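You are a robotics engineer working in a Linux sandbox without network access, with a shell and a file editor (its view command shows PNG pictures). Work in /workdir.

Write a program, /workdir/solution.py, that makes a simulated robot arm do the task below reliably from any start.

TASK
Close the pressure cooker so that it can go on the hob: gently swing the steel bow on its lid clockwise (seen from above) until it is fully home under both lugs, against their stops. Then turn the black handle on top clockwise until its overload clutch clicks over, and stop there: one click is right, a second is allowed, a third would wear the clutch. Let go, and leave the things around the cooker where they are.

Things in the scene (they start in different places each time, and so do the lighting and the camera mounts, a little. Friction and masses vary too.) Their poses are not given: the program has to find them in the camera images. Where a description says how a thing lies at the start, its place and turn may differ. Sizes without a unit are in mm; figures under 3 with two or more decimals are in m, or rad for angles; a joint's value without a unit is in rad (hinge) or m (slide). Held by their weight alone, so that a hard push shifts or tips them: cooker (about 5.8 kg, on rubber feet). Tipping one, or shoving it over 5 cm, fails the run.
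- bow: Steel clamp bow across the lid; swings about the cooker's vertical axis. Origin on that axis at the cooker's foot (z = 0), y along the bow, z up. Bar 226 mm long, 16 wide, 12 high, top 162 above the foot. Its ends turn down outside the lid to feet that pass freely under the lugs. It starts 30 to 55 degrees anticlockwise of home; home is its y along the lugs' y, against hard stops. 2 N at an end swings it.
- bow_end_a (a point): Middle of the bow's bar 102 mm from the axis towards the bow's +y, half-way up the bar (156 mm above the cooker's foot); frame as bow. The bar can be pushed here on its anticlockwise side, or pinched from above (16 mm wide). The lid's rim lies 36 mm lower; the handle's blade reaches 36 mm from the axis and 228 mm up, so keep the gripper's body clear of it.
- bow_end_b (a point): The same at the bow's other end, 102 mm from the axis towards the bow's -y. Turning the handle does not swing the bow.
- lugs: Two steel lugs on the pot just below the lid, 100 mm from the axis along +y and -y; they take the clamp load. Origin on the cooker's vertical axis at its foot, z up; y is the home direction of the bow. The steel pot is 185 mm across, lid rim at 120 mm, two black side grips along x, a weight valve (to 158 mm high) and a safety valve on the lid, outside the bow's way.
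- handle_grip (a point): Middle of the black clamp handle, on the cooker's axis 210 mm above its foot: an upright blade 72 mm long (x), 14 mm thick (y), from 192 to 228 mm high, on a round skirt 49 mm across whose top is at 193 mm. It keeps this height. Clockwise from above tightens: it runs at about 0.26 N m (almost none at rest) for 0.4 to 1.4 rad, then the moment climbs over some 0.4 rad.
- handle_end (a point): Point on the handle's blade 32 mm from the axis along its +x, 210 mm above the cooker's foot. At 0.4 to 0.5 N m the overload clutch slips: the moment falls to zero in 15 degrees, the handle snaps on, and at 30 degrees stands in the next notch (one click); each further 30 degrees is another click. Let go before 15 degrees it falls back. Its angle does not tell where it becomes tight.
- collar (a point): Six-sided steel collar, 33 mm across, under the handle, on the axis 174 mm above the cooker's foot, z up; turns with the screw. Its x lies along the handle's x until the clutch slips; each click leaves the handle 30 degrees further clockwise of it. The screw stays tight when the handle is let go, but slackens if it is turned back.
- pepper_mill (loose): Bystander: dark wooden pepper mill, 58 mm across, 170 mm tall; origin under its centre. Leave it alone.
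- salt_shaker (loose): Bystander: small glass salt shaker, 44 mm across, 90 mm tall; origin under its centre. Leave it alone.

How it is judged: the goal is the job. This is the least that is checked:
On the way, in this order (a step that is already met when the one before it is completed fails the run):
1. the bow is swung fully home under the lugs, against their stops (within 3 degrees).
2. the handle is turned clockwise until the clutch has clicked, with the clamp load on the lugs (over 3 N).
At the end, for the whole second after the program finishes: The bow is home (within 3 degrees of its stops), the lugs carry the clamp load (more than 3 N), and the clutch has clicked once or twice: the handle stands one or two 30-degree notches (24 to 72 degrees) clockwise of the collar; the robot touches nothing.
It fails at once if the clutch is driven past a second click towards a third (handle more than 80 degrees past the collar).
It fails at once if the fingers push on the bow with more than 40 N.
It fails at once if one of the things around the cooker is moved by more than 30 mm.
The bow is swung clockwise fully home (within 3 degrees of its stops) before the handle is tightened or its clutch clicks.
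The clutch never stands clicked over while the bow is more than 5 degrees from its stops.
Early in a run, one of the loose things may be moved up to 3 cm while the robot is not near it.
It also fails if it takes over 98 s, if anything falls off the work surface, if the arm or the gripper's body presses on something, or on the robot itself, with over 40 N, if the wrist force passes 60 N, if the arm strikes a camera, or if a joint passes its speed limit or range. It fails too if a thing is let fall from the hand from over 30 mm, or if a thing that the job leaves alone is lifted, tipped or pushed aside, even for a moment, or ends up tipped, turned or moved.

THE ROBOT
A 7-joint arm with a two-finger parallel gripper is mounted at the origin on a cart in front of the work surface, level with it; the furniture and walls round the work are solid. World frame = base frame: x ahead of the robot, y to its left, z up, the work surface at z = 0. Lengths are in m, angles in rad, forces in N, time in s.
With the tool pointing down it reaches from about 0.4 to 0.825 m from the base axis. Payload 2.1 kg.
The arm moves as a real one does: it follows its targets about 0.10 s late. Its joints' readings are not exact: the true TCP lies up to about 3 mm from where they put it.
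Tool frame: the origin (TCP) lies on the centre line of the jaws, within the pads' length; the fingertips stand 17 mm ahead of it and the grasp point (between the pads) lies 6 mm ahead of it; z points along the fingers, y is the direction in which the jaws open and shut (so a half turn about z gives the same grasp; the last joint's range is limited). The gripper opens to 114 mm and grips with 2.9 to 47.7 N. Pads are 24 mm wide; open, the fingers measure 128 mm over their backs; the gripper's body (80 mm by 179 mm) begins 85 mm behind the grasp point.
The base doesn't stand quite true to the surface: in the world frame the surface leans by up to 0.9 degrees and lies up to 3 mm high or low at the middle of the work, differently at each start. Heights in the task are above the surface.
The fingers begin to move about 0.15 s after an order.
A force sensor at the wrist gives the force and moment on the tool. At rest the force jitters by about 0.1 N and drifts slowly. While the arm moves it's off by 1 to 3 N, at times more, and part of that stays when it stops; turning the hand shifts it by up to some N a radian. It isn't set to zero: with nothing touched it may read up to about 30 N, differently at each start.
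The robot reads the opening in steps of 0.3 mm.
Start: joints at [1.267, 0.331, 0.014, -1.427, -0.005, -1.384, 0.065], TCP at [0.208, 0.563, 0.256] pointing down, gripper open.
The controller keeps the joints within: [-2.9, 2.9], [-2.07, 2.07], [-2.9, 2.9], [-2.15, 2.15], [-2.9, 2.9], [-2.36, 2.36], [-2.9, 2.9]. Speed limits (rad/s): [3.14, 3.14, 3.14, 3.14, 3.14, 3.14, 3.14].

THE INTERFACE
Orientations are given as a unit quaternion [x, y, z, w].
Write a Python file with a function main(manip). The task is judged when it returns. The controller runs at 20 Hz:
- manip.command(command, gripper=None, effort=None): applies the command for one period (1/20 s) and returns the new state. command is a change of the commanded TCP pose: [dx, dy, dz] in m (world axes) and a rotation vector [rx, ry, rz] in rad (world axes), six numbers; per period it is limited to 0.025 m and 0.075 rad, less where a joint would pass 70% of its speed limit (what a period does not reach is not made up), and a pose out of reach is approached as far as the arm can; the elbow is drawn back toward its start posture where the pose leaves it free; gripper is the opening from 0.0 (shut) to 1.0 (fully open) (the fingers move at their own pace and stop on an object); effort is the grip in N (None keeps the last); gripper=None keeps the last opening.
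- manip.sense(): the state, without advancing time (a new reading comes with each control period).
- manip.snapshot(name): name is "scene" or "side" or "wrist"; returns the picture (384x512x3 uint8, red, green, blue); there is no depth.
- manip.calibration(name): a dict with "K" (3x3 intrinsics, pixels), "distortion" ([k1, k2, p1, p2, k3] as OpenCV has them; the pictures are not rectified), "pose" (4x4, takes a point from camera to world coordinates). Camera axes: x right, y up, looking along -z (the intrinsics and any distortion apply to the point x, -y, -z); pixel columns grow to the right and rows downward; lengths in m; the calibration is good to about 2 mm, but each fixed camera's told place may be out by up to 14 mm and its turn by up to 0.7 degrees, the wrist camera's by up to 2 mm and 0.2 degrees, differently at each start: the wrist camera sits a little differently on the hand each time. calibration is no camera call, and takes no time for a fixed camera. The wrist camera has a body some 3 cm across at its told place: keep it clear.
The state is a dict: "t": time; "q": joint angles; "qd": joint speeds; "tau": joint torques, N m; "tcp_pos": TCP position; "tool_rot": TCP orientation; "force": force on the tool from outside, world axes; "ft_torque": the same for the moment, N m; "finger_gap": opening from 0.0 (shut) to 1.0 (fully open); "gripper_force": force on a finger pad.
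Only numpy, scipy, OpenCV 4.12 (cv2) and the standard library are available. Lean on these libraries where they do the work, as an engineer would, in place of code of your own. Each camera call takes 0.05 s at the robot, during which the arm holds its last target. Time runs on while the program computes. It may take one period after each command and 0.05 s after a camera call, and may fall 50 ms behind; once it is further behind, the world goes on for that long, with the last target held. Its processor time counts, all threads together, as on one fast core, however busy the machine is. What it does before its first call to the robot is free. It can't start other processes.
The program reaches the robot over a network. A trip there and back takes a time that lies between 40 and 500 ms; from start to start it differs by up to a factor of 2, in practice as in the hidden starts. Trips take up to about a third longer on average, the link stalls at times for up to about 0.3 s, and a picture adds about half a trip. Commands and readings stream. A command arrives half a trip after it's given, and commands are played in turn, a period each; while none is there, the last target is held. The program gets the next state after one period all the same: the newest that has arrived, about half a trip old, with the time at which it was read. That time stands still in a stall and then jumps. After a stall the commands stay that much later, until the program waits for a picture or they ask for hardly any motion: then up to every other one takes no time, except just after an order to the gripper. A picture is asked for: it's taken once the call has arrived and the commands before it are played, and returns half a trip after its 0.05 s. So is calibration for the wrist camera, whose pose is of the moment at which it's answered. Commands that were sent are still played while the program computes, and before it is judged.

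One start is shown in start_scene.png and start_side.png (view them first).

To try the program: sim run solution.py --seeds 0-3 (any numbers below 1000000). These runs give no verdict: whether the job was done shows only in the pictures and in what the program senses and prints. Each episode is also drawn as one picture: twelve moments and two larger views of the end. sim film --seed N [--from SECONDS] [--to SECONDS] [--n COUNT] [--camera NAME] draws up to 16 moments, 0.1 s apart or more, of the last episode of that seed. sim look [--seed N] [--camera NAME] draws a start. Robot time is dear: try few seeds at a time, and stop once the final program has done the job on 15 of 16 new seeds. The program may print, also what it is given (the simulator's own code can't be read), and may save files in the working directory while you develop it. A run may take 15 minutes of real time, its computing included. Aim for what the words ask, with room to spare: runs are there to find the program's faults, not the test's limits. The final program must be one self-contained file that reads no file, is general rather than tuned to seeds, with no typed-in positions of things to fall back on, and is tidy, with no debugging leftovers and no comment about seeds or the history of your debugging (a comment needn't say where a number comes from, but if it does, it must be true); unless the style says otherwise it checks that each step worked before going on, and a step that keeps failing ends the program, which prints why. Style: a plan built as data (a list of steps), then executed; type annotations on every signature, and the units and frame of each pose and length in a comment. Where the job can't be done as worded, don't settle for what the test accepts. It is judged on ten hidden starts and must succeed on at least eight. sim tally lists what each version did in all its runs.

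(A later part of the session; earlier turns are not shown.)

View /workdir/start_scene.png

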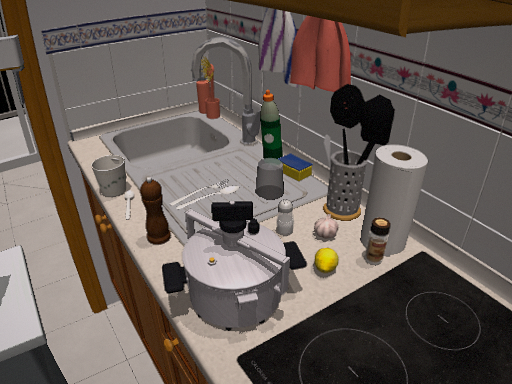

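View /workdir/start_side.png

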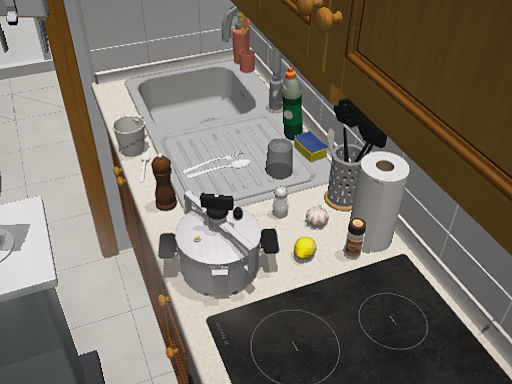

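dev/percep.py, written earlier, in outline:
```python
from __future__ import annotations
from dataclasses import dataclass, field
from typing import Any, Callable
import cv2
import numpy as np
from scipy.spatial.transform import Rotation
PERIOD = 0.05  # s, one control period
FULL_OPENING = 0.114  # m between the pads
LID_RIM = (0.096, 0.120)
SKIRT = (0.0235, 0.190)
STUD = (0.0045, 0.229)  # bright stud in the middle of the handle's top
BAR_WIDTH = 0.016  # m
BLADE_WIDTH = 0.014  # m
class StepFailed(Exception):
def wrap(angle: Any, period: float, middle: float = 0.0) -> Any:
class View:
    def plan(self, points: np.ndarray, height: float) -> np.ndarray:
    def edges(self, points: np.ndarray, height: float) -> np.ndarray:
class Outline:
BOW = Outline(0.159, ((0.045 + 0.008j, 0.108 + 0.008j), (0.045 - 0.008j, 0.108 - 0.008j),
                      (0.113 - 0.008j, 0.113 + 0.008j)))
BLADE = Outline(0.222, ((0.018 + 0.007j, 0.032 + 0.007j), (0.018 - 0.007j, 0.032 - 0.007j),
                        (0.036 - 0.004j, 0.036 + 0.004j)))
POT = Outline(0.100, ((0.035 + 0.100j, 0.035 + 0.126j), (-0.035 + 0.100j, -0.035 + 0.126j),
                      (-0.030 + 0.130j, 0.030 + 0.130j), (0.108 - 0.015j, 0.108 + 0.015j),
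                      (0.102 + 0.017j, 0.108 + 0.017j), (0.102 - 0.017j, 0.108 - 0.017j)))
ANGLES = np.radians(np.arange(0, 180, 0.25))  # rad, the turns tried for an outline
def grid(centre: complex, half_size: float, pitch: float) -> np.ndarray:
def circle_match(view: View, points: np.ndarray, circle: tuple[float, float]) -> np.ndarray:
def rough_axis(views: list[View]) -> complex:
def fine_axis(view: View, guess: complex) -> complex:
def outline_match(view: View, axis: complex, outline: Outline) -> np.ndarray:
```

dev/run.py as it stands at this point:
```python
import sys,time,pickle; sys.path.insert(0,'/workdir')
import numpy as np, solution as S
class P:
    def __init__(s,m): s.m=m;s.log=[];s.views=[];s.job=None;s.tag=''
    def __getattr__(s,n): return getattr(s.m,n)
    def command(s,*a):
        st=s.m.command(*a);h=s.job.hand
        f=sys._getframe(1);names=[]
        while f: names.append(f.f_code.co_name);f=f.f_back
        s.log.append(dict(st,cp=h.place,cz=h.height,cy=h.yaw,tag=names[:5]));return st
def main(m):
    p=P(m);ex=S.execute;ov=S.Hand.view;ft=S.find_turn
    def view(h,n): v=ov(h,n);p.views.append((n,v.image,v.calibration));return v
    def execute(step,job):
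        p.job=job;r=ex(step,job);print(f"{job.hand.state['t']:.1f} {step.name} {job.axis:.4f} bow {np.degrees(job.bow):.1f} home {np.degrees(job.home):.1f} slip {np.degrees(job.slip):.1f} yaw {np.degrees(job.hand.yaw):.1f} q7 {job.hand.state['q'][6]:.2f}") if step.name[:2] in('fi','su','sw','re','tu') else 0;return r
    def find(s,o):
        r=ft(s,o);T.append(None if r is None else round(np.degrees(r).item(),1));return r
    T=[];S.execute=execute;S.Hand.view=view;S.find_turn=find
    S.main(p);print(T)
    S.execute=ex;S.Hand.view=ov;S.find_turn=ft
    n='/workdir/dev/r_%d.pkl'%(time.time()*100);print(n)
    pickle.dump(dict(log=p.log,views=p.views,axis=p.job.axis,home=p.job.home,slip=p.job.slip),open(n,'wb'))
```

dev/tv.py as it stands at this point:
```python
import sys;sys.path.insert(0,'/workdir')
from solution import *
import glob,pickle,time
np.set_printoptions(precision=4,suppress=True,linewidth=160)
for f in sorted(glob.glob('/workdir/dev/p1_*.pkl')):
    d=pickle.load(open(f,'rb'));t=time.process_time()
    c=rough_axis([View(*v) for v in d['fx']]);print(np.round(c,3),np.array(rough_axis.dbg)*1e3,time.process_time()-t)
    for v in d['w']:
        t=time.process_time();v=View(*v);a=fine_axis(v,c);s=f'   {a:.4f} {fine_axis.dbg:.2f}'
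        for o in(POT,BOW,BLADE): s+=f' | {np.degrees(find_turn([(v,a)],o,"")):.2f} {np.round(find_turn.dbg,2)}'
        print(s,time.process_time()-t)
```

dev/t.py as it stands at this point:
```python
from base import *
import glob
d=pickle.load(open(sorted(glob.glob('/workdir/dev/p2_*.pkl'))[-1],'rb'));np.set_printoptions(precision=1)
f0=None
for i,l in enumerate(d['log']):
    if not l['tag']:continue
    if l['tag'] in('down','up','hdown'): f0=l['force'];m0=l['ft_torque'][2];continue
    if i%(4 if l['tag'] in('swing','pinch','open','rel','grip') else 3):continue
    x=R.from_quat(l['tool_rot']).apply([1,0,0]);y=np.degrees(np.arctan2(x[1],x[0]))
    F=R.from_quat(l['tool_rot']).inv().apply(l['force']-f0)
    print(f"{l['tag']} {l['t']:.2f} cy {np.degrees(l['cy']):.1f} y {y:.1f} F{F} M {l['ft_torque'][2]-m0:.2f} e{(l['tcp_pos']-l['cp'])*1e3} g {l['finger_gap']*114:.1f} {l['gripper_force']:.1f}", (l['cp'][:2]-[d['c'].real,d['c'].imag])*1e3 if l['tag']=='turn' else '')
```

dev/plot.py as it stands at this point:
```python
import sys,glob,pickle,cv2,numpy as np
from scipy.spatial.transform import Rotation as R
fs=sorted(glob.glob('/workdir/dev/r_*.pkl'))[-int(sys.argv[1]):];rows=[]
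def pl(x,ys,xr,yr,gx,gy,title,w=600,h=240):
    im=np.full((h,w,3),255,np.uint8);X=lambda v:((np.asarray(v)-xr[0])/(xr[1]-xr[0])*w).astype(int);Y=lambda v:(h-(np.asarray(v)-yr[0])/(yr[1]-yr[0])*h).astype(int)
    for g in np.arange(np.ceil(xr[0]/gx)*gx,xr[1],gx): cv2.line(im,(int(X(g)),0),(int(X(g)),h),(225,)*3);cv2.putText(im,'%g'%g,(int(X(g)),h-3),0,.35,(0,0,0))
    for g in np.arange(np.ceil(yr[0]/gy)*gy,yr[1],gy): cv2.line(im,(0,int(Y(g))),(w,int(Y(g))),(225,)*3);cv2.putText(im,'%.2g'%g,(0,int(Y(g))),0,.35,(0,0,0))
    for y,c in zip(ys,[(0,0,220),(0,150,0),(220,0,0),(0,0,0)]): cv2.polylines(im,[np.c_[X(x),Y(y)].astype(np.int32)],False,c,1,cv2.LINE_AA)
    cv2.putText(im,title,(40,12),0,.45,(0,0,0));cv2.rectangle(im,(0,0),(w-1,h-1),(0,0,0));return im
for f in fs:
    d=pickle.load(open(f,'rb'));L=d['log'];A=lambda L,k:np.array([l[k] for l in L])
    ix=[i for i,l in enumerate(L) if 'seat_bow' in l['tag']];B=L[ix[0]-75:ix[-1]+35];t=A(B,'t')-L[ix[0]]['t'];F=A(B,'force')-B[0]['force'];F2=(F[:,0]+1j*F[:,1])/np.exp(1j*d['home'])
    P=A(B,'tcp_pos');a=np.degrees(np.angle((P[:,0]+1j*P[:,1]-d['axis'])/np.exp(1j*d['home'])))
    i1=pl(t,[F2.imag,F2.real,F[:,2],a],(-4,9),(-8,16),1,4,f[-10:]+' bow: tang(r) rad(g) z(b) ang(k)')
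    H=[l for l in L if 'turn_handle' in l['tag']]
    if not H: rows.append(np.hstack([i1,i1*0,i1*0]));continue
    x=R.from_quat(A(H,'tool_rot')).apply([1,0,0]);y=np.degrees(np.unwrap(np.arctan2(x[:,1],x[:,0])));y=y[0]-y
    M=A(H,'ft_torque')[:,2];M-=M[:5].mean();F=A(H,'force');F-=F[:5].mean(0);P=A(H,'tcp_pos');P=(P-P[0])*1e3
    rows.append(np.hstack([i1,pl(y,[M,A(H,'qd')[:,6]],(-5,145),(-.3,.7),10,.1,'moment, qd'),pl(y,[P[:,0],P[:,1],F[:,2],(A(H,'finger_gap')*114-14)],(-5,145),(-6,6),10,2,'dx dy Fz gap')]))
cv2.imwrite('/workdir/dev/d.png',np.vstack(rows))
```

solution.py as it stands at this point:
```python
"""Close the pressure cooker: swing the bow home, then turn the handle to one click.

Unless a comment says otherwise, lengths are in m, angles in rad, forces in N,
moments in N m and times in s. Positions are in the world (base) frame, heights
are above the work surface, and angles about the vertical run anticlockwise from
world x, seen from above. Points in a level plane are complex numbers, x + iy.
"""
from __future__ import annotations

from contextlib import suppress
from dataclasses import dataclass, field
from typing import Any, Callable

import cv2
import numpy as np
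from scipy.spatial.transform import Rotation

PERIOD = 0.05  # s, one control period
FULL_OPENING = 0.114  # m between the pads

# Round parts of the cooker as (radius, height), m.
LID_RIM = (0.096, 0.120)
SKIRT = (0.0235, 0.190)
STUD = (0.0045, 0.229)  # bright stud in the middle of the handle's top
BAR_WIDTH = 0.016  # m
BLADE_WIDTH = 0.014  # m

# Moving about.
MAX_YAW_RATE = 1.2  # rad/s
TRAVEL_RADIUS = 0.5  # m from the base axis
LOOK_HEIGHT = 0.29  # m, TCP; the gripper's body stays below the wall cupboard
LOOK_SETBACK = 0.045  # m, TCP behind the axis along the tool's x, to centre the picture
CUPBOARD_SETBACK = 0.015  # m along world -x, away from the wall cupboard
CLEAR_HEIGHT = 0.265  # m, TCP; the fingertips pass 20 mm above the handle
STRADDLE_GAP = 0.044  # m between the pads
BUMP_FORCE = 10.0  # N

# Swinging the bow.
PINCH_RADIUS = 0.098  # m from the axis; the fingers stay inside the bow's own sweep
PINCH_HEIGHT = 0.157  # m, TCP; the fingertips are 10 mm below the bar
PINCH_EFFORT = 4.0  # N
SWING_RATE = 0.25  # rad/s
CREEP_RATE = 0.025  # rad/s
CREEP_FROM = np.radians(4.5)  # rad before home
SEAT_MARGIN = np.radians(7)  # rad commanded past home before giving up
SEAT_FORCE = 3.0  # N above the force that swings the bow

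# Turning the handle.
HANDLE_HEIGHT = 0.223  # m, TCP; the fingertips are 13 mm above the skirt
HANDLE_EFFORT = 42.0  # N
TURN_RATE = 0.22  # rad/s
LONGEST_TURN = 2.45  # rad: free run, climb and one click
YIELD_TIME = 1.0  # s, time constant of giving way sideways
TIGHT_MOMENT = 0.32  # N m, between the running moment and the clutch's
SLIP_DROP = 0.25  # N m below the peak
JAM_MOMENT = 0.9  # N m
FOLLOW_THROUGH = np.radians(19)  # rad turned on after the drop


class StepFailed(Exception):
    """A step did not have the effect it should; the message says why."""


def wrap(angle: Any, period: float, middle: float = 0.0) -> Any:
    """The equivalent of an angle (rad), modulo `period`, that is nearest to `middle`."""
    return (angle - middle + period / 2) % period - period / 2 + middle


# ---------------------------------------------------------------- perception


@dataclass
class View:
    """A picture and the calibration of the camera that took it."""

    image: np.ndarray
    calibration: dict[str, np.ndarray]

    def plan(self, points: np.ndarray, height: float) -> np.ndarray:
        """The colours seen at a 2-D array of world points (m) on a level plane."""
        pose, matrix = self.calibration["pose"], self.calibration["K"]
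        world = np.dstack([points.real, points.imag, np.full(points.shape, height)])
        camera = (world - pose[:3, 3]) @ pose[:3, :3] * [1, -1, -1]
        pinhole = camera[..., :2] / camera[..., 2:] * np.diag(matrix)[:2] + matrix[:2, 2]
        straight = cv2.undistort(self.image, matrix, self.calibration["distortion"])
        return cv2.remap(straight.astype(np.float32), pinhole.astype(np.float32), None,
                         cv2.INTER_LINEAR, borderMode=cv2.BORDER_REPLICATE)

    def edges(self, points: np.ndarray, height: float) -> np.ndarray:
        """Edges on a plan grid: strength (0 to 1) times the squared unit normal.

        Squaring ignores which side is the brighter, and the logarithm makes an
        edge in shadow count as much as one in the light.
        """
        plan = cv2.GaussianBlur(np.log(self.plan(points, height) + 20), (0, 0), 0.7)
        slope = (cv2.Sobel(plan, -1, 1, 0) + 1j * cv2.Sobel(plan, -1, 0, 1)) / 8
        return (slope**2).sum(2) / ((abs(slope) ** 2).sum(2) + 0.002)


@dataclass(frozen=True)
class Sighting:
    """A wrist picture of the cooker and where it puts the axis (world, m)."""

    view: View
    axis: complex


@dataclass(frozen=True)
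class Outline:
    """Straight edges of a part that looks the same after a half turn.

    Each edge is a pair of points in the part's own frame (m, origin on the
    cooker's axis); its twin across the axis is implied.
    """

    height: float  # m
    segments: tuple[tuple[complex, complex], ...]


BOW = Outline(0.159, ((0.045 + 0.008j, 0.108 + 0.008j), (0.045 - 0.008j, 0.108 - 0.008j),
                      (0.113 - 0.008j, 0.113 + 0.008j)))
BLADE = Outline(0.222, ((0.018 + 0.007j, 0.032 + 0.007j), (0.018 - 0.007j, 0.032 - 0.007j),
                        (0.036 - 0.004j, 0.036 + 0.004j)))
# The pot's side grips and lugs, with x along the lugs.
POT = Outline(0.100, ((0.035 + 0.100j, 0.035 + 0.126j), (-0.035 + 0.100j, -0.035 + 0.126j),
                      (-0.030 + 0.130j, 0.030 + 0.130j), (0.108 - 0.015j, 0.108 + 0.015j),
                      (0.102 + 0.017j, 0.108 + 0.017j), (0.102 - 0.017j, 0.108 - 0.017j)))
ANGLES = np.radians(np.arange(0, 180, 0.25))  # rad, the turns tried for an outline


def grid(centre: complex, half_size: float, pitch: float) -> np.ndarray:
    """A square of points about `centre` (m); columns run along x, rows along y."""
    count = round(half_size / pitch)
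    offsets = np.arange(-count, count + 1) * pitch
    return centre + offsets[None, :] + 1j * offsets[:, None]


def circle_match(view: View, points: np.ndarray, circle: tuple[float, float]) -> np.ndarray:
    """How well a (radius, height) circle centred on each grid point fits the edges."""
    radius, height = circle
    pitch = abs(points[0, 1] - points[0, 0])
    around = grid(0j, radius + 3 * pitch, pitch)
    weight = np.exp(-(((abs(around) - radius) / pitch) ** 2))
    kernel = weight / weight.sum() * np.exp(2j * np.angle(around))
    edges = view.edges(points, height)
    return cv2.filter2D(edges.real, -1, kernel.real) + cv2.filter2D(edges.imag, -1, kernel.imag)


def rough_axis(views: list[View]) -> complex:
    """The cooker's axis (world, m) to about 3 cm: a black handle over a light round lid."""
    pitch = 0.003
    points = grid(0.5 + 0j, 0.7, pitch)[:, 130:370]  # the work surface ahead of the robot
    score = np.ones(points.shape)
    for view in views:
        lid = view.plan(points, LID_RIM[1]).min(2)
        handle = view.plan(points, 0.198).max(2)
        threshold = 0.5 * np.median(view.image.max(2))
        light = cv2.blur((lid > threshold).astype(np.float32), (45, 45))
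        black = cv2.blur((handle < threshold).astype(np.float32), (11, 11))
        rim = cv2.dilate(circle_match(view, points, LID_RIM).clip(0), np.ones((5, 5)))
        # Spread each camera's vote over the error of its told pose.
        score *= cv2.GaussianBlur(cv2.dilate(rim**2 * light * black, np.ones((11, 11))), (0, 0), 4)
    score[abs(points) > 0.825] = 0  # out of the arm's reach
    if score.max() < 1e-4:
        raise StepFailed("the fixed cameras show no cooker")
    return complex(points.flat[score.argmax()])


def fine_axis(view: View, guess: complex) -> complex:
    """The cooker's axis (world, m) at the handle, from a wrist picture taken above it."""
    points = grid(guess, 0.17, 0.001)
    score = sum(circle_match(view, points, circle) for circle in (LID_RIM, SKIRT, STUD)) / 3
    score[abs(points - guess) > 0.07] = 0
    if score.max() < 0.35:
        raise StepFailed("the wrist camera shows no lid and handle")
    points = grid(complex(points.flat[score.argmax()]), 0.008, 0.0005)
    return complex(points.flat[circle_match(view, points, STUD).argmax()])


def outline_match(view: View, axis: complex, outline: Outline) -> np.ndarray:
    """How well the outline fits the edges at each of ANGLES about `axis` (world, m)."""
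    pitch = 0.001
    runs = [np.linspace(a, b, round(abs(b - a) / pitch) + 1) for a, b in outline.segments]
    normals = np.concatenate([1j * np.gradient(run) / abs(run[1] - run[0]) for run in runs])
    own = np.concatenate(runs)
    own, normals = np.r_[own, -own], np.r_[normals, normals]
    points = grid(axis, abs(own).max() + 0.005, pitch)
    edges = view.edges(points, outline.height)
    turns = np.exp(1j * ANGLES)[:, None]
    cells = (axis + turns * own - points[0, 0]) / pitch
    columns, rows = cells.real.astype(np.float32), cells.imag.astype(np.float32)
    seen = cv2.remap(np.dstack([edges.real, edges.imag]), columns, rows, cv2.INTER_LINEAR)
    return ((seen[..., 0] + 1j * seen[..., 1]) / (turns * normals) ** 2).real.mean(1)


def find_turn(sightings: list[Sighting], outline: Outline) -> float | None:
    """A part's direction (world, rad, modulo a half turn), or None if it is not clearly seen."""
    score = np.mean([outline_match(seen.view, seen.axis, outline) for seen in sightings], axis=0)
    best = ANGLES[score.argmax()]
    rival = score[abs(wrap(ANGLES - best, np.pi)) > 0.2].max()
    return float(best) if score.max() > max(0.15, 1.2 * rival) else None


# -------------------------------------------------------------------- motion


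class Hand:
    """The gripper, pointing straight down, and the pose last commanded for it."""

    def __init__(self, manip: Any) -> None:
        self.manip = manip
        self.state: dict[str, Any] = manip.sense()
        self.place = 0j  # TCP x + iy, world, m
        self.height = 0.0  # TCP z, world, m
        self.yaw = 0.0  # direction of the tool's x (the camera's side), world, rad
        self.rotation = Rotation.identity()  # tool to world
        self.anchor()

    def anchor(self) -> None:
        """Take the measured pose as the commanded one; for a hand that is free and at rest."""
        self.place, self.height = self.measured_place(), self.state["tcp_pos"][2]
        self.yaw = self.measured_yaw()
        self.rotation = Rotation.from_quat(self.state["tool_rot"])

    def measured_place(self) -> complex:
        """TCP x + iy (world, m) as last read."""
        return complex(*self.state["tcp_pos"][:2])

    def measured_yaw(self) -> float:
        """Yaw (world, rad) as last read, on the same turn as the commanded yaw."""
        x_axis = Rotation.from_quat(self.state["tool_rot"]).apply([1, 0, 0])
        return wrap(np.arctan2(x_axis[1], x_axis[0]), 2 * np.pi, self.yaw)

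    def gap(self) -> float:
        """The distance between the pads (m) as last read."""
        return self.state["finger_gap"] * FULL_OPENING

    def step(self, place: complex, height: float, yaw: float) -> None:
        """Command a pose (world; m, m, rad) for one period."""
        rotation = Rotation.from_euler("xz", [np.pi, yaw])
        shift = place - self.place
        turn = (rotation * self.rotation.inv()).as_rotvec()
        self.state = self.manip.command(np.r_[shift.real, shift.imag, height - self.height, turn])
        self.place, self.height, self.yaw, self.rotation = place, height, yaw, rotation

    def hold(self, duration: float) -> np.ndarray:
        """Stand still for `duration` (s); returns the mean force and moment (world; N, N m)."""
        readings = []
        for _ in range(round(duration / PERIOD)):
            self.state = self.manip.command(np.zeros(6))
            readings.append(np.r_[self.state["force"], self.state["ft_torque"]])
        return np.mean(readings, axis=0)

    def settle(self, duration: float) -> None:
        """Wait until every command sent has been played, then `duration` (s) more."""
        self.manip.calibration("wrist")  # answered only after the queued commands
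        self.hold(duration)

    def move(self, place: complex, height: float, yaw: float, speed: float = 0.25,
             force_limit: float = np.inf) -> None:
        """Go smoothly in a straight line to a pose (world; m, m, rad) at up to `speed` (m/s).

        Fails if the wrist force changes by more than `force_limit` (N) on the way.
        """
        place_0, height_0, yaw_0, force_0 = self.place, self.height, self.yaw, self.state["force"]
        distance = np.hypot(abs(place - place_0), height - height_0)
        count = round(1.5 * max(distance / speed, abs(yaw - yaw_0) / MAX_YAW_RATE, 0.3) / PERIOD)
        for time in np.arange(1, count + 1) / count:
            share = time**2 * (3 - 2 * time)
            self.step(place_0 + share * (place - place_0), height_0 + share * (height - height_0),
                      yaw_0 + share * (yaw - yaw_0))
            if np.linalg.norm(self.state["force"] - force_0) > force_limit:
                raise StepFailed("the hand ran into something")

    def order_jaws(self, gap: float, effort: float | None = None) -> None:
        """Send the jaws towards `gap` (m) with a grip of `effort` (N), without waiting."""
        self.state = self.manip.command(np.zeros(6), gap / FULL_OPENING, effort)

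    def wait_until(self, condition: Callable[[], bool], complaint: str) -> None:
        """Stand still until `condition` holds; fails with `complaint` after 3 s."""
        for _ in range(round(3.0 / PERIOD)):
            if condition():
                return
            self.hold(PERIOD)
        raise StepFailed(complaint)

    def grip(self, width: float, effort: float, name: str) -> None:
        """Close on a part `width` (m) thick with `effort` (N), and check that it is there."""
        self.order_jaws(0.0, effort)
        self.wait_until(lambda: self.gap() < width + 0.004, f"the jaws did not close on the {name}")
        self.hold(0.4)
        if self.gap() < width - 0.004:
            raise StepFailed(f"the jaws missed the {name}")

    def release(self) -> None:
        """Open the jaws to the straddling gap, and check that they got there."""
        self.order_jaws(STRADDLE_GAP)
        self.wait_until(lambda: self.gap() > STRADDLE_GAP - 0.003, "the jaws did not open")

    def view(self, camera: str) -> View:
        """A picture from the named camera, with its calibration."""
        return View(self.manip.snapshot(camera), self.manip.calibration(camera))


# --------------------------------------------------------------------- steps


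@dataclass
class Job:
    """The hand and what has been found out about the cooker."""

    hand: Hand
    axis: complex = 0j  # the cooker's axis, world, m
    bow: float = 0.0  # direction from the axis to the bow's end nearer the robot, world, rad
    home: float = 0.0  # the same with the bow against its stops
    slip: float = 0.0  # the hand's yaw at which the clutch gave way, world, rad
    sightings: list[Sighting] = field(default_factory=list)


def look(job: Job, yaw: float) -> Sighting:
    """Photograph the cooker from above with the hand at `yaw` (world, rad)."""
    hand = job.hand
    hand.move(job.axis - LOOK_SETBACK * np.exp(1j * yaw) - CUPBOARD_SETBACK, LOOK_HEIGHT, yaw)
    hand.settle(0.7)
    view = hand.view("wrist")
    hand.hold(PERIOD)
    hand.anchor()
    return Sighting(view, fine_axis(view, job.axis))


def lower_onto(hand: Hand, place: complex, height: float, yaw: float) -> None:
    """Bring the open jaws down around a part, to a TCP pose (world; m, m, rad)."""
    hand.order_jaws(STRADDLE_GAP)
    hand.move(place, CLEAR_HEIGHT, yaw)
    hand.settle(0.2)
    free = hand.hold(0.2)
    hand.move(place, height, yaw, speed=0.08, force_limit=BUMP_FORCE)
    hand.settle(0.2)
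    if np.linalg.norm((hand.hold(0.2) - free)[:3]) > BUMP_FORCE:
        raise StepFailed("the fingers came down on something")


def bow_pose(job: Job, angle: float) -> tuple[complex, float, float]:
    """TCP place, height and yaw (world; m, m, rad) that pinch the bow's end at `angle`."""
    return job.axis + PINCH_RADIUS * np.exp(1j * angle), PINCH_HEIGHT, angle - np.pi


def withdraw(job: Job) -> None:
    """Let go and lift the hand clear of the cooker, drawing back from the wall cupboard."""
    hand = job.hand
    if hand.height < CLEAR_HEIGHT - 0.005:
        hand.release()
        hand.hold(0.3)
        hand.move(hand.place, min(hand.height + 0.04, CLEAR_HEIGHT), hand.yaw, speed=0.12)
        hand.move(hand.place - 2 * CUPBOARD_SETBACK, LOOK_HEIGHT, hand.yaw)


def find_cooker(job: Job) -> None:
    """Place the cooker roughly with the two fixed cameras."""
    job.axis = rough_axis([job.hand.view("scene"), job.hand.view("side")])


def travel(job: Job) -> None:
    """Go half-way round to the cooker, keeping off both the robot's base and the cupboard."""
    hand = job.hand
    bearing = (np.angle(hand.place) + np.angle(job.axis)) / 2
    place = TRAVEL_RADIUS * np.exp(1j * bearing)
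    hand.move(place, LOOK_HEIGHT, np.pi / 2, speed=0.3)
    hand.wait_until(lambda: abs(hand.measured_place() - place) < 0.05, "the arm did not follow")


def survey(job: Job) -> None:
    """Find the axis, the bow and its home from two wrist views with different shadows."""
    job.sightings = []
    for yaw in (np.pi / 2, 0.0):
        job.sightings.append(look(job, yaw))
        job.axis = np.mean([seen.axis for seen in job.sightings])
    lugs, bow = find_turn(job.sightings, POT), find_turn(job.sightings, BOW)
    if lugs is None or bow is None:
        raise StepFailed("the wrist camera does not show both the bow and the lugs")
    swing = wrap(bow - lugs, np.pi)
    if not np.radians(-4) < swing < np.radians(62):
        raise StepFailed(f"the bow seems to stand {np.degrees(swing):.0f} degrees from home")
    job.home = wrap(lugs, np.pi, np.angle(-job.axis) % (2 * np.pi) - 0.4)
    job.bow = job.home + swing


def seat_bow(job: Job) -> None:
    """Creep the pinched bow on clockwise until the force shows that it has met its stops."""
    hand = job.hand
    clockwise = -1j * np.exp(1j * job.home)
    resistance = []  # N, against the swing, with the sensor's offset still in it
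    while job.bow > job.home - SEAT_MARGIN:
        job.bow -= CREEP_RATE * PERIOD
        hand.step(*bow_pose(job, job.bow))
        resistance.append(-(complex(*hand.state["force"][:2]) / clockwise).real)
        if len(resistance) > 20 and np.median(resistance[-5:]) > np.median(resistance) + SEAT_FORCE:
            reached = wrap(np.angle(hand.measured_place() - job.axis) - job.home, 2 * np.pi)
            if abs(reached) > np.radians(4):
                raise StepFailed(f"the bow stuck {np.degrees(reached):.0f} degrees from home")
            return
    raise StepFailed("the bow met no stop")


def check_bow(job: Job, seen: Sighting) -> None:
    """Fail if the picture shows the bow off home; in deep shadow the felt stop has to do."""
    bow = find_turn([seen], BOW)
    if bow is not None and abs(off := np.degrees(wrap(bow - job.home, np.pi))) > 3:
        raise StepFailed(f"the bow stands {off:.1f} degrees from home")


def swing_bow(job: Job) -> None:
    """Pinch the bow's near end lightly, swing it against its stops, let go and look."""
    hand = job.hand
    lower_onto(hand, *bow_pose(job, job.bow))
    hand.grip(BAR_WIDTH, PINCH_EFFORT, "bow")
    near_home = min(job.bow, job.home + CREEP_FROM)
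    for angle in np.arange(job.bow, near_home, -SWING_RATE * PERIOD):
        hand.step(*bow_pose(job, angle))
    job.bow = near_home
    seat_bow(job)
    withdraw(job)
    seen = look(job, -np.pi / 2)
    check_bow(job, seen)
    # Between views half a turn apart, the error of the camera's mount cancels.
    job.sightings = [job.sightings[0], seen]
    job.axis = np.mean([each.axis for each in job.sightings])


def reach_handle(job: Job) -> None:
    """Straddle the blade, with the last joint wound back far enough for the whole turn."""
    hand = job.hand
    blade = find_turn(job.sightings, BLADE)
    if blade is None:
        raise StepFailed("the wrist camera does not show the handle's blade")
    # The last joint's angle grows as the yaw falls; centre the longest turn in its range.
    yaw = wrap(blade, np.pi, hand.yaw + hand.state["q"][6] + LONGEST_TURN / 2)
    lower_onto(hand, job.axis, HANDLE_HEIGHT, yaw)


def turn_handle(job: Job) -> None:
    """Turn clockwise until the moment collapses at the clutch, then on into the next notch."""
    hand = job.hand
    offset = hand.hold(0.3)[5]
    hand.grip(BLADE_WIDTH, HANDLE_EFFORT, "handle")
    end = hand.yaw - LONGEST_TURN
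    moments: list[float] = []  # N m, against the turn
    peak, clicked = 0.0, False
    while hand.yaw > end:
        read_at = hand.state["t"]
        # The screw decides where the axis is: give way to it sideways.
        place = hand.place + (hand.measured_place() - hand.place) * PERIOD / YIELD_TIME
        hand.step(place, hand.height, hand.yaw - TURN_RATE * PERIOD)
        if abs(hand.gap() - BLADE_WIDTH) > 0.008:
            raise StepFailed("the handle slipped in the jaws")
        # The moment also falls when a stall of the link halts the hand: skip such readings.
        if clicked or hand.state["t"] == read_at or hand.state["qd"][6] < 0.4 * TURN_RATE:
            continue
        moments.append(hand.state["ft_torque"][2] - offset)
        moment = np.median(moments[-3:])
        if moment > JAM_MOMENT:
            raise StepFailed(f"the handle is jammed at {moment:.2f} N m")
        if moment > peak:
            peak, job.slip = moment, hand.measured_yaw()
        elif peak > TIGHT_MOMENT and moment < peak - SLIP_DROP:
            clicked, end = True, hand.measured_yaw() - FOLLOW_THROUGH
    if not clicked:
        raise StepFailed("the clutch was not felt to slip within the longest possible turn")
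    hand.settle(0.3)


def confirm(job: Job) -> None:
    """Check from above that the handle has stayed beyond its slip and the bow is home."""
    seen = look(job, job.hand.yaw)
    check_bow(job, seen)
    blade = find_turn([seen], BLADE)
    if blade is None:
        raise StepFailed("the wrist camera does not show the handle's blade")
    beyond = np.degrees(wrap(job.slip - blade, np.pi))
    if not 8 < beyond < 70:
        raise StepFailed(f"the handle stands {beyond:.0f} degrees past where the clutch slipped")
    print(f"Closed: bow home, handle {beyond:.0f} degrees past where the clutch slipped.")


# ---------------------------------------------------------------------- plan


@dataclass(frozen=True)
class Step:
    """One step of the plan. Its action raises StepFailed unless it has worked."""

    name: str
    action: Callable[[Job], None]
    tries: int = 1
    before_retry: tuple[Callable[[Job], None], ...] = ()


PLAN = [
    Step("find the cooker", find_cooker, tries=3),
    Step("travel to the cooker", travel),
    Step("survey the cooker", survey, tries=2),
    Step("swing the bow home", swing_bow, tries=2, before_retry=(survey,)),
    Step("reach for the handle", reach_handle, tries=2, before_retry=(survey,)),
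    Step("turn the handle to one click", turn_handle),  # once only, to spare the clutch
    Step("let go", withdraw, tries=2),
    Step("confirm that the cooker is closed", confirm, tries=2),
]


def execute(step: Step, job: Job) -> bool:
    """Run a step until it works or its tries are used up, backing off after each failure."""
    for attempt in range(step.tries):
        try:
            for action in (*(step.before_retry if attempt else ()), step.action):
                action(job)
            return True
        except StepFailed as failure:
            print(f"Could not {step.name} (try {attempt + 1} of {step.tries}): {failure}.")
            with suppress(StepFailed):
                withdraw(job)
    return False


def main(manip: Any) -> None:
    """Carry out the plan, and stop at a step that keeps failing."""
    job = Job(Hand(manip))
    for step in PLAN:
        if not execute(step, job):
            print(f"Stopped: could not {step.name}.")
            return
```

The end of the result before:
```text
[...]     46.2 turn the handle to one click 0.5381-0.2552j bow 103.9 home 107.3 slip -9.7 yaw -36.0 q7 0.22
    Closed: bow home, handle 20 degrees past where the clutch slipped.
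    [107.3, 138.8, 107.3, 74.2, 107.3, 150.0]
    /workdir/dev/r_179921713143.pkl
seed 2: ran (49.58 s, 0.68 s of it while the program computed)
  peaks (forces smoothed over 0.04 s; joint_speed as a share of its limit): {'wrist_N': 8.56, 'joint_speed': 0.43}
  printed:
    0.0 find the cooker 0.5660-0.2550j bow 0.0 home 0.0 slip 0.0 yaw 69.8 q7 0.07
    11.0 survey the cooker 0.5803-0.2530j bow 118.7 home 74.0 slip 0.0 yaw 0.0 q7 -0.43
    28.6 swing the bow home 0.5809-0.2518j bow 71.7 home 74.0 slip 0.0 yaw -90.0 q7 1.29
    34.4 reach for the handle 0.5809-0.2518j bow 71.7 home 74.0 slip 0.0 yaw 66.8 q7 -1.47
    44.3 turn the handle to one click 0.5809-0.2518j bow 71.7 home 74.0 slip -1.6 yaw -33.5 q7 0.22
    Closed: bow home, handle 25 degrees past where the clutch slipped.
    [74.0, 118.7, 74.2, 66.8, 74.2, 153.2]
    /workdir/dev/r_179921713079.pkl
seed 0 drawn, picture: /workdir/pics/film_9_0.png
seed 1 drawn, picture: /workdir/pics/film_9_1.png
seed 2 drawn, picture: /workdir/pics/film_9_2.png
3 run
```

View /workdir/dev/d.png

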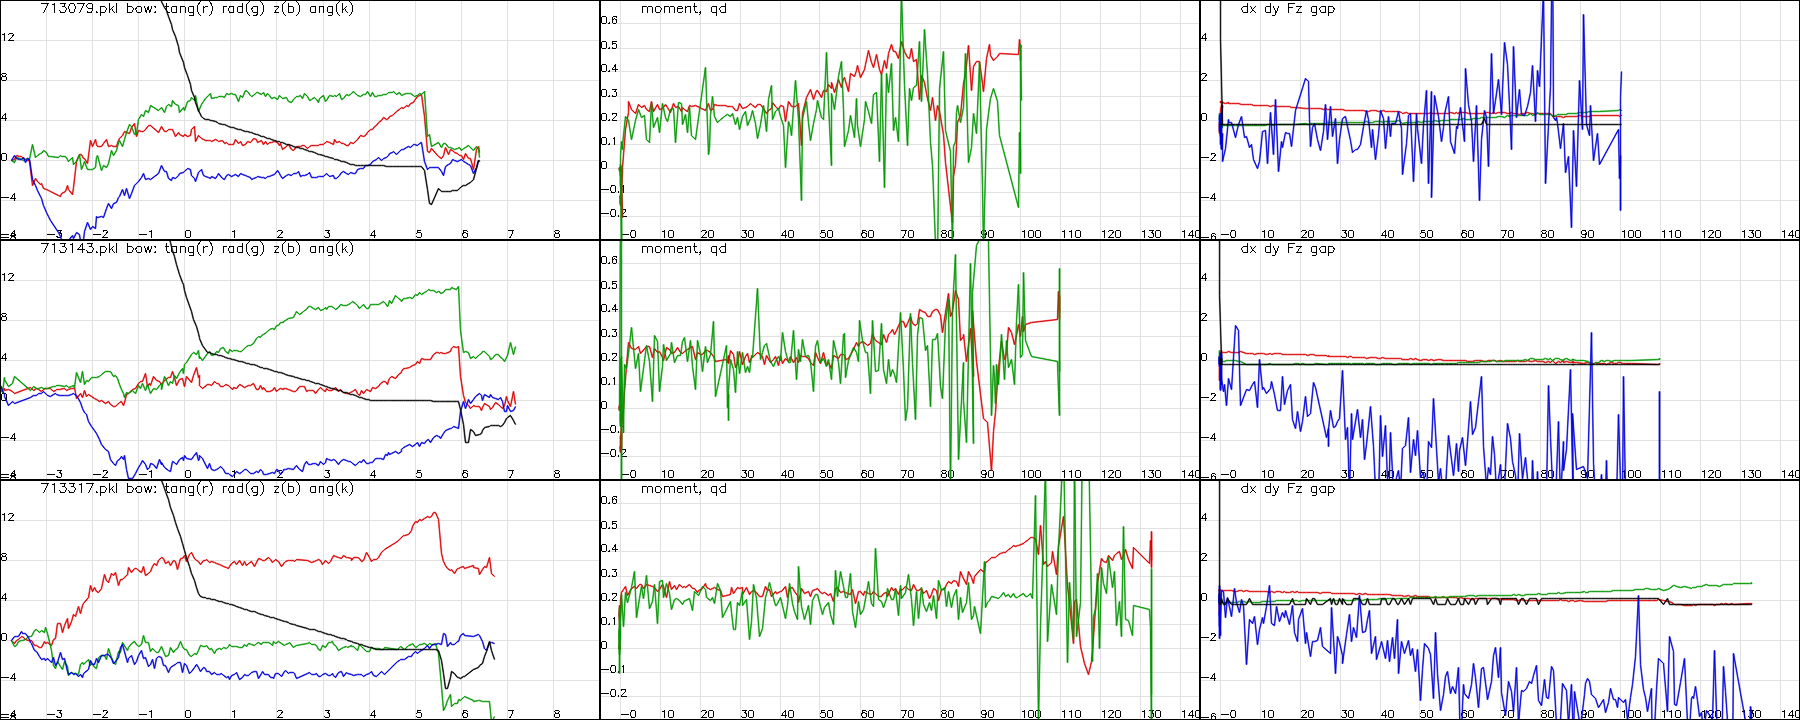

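```bash
cd /workdir; python - <<'E'
s=open('solution.py').read()
def rep(a,b):
    global s
    assert s.count(a)==1,a
    s=s.replace(a,b)
rep('read_at = hand.state["t"]\n','yaw_before = hand.measured_yaw()\n')
rep('if clicked or hand.state["t"] == read_at or hand.state["qd"][6] < 0.4 * TURN_RATE:','if clicked or yaw_before - hand.measured_yaw() < 0.4 * TURN_RATE * PERIOD:')
rep('np.radians(19)','np.radians(17)')
rep('    job.bow = near_home\n','    job.bow = near_home\n    hand.settle(0.1)\n')
rep('if abs(reached) > np.radians(4):','if abs(reached) > np.radians(3):')
rep('''    if bow is not None and abs(off := np.degrees(wrap(bow - job.home, np.pi))) > 3:
        raise StepFailed(f"the bow stands {off:.1f} degrees from home")''','''    if bow is not None and (short := np.degrees(wrap(bow - job.home, np.pi))) > 3:
        raise StepFailed(f"the bow stands {short:.1f} degrees short of home")''')
open('solution.py','w').write(s)
E
cat > dev/tv.py <<'E'
import sys;sys.path.insert(0,'/workdir/dev')
from percep import *
import glob,pickle
np.set_printoptions(precision=2,suppress=True,linewidth=160)
for f in sorted(glob.glob('/workdir/dev/r_*.pkl'))[-int(sys.argv[1]):]:
    d=pickle.load(open(f,'rb'));V=[View(*v[1:]) for v in d['views']]
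    c=rough_axis(V[:2]);print(f[-10:],np.round(c-d['axis'],3),np.array(rough_axis.dbg)*1e3)
    for v in V[2:]:
        a=fine_axis(v,c);s=f"   {(a-d['axis'])*1e3:.1f} {fine_axis.dbg:.2f}"
        for o in(POT,BOW,BLADE):
            sc=outline_match(v,a,o);b=ANGLES[sc.argmax()];s+=f" | {np.degrees(b):.1f} {sc.max():.2f} {sc[abs(wrap(ANGLES-b,np.pi))>.2].max():.2f}"
        print(s)
E
sim run dev/run.py --seeds 10-14; python dev/plot.py 5; python dev/tv.py 8
```

View /workdir/dev/d.png

```text
seed 10: ran (52.24 s, 0.88 s of it while the program computed)
  peaks (forces smoothed over 0.04 s; joint_speed as a share of its limit): {'wrist_N': 8.23, 'joint_speed': 0.49}
  printed:
    0.0 find the cooker 0.5330-0.1950j bow 0.0 home 0.0 slip 0.0 yaw 69.8 q7 0.07
    11.8 survey the cooker 0.5365-0.2387j bow 104.2 home 71.5 slip 0.0 yaw 0.0 q7 -0.44
    30.2 swing the bow home 0.5383-0.2384j bow 68.7 home 71.5 slip 0.0 yaw -90.0 q7 1.28
    36.0 reach for the handle 0.5383-0.2384j bow 68.7 home 71.5 slip 0.0 yaw 65.2 q7 -1.47
    Could not turn the handle to one click (try 1 of 1): the clutch was not felt to slip within the longest possible turn.
    50.6 turn the handle to one click 0.5383-0.2384j bow 68.7 home 71.5 slip 63.1 yaw -75.3 q7 0.95
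    Stopped: could not turn the handle to one click.
    [71.5, 104.2, 72.0, 65.2]
    /workdir/dev/r_179921726230.pkl
seed 11: ran (48.9 s, 1.41 s of it while the program computed)
  peaks (forces smoothed over 0.04 s; joint_speed as a share of its limit): {'wrist_N': 8.5, 'joint_speed': 0.47}
  printed:
    0.0 find the cooker 0.5570-0.2190j bow 0.0 home 0.0 slip 0.0 yaw 69.8 q7 0.06
    11.3 survey the cooker 0.5575-0.1930j bow 104.7 home 71.8 slip 0.0 yaw -0.0 q7 -0.34
    29.1 swing the bow home 0.5578-0.1918j bow 68.9 home 71.8 slip 0.0 yaw -90.1 q7 1.37
    34.7 reach for the handle 0.5578-0.1918j bow 68.9 home 71.8 slip 0.0 yaw 67.2 q7 -1.41
    43.2 turn the handle to one click 0.5578-0.1918j bow 68.9 home 71.8 slip 10.5 yaw -12.2 q7 -0.08
    Closed: bow home, handle 20 degrees past where the clutch slipped.
    [71.8, 104.8, 70.8, 67.2, 72.0, 170.5]
    /workdir/dev/r_179921726292.pkl
seed 12: ran (45.38 s, 0.68 s of it while the program computed)
  peaks (forces smoothed over 0.04 s; joint_speed as a share of its limit): {'wrist_N': 17.51, 'joint_speed': 0.45}
  printed:
    0.0 find the cooker 0.5060-0.1860j bow 0.0 home 0.0 slip 0.0 yaw 69.8 q7 0.07
    10.5 survey the cooker 0.4995-0.1857j bow 115.8 home 77.5 slip 0.0 yaw 0.0 q7 -0.34
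    28.1 swing the bow home 0.4997-0.1856j bow 74.6 home 77.5 slip 0.0 yaw -90.0 q7 1.35
    33.2 reach for the handle 0.4997-0.1856j bow 74.6 home 77.5 slip 0.0 yaw 31.5 q7 -0.83
    Could not turn the handle to one click (try 1 of 1): the handle is jammed at 0.96 N m.
    43.7 turn the handle to one click 0.4997-0.1856j bow 74.6 home 77.5 slip -50.6 yaw -58.6 q7 0.73
    Stopped: could not turn the handle to one click.
    [77.5, 115.8, 77.2, 31.5]
    /workdir/dev/r_179921725297.pkl
seed 13: ran (44.87 s, 0.68 s of it while the program computed)
  peaks (forces smoothed over 0.04 s; joint_speed as a share of its limit): {'wrist_N': 8.01, 'joint_speed': 0.43}
  printed:
    0.0 find the cooker 0.5660-0.2100j bow 0.0 home 0.0 slip 0.0 yaw 69.8 q7 0.07
    10.5 survey the cooker 0.5680-0.2375j bow 111.8 home 81.5 slip 0.0 yaw -0.0 q7 -0.41
    27.6 swing the bow home 0.5677-0.2367j bow 79.5 home 81.5 slip 0.0 yaw -90.0 q7 1.30
    31.6 reach for the handle 0.5677-0.2367j bow 79.5 home 81.5 slip 0.0 yaw -2.0 q7 -0.27
    39.4 turn the handle to one click 0.5677-0.2367j bow 79.5 home 81.5 slip -51.7 yaw -77.6 q7 1.00
    Closed: bow home, handle 23 degrees past where the clutch slipped.
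    [81.5, 111.8, 81.2, 178.0, 81.2, 105.0]
    /workdir/dev/r_179921725286.pkl
seed 14: ran (51.83 s, 0.66 s of it while the program computed)
  peaks (forces smoothed over 0.04 s; joint_speed as a share of its limit): {'wrist_N': 9.04, 'joint_speed': 0.43}
  printed:
    0.0 find the cooker 0.5030-0.2280j bow 0.0 home 0.0 slip 0.0 yaw 69.7 q7 0.07
    10.6 survey the cooker 0.5315-0.2310j bow 112.0 home 80.0 slip 0.0 yaw -0.0 q7 -0.42
    28.2 swing the bow home 0.5320-0.2300j bow 77.3 home 80.0 slip 0.0 yaw -90.0 q7 1.29
    34.5 reach for the handle 0.5320-0.2300j bow 77.3 home 80.0 slip 0.0 yaw 93.3 q7 -1.95
    46.6 turn the handle to one click 0.5320-0.2300j bow 77.3 home 80.0 slip -5.0 yaw -34.7 q7 0.23
    Closed: bow home, handle 24 degrees past where the clutch slipped.
    [80.0, 112.0, 80.2, 93.2, 80.2, 150.5]
    /workdir/dev/r_179921733396.pkl
seed 10 drawn, picture: /workdir/pics/film_14_10.png
seed 11 drawn, picture: /workdir/pics/film_14_11.png
seed 12 drawn, picture: /workdir/pics/film_14_12.png
seed 13 drawn, picture: /workdir/pics/film_14_13.png
seed 14 drawn, picture: /workdir/pics/film_14_14.png
5 run
713079.pkl (-0.015-0.003j) [11.98  0.15]
   0.6-1.7j 0.64 | 73.8 0.69 0.25 | 117.8 0.59 0.13 | 68.0 0.81 0.45
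   -1.9-0.7j 0.66 | 74.2 0.50 0.15 | 118.7 0.65 0.11 | 66.0 0.81 0.20
   -0.4+1.8j 0.68 | 73.8 0.68 0.09 | 72.8 0.52 0.16 | 65.5 0.74 0.26
   -1.9+0.8j 0.68 | 74.0 0.33 0.15 | 74.2 0.66 0.18 | 152.2 0.81 0.15
713143.pkl (-0.023+0j) [16.78  1.  ]
   -1.1-1.8j 0.70 | 107.3 0.43 0.15 | 138.5 0.55 0.12 | 75.5 0.56 0.18
   -1.6+1.2j 0.70 | 107.0 0.46 0.09 | 139.0 0.66 0.17 | 73.0 0.83 0.21
   1.4+1.7j 0.72 | 107.3 0.31 0.13 | 107.3 0.65 0.12 | 74.0 0.60 0.23
   -0.6+1.7j 0.72 | 107.3 0.57 0.13 | 107.3 0.71 0.14 | 150.0 0.82 0.16
713317.pkl (-0.007+0.02j) [22.75  0.89]
   0.7-2.4j 0.71 | 81.0 0.56 0.16 | 132.5 0.57 0.14 | 87.8 0.71 0.17
   -2.3+0.1j 0.67 | 80.0 0.48 0.18 | 132.5 0.64 0.17 | 90.0 0.83 0.24
   -0.8+2.1j 0.71 | 80.0 0.63 0.14 | 81.0 0.52 0.14 | 88.0 0.80 0.07
   -2.3+1.6j 0.67 | 79.8 0.46 0.16 | 79.0 0.54 0.16 | 141.0 0.80 0.08
725286.pkl (-0.002+0.027j) [34.5  0.3]
   1.3-0.8j 0.63 | 82.0 0.44 0.23 | 111.8 0.53 0.14 | 0.0 0.57 0.34
   -0.7-0.8j 0.67 | 81.0 0.60 0.14 | 111.8 0.58 0.18 | 2.2 0.86 0.08
   -1.2+0.8j 0.67 | 80.2 0.47 0.12 | 81.2 0.49 0.13 | 177.5 0.62 0.41
   -1.2+1.3j 0.69 | 80.5 0.56 0.10 | 80.0 0.45 0.14 | 105.0 0.81 0.18
725297.pkl (0.006-0j) [38.76  0.82]
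   -0.2-0.4j 0.65 | 77.5 0.67 0.08 | 115.8 0.65 0.18 | 33.8 0.67 0.30
   -0.2+0.1j 0.64 | 77.5 0.36 0.08 | 116.0 0.70 0.14 | 31.3 0.84 0.25
   0.3+0.6j 0.63 | 76.5 0.41 0.08 | 77.5 0.59 0.23 | 32.2 0.83 0.32
726230.pkl (-0.005+0.043j) [1.24 0.09]
   -1.2-2.1j 0.69 | 70.5 0.41 0.16 | 104.2 0.59 0.14 | 63.8 0.63 0.18
   -2.2+1.4j 0.69 | 71.8 0.57 0.15 | 104.5 0.53 0.11 | 66.0 0.82 0.31
   1.2+2.4j 0.74 | 71.2 0.56 0.10 | 72.0 0.48 0.12 | 65.8 0.81 0.14
726292.pkl (-0.001-0.027j) [0.23 0.03]
   0.8-1.8j 0.63 | 71.8 0.55 0.12 | 104.8 0.46 0.11 | 67.5 0.83 0.19
   -1.2-0.8j 0.62 | 71.8 0.37 0.10 | 104.0 0.58 0.16 | 68.0 0.83 0.24
   -0.8+1.8j 0.65 | 71.5 0.59 0.12 | 70.8 0.53 0.24 | 67.0 0.71 0.24
   -1.8-0.8j 0.65 | 71.5 0.25 0.08 | 70.5 0.62 0.15 | 170.8 0.83 0.20
733396.pkl (-0.029+0.002j) [38.88  0.6 ]
   0.5-1.5j 0.67 | 80.0 0.74 0.22 | 112.5 0.61 0.10 | 92.5 0.66 0.27
   -1.5-0.5j 0.72 | 80.2 0.37 0.25 | 111.8 0.52 0.14 | 94.8 0.75 0.12
   -0.5+1.5j 0.68 | 81.2 0.40 0.13 | 80.2 0.48 0.11 | 94.2 0.75 0.19
   -1.5+0.5j 0.70 | 81.0 0.21 0.13 | 80.2 0.57 0.13 | 150.5 0.80 0.09
```

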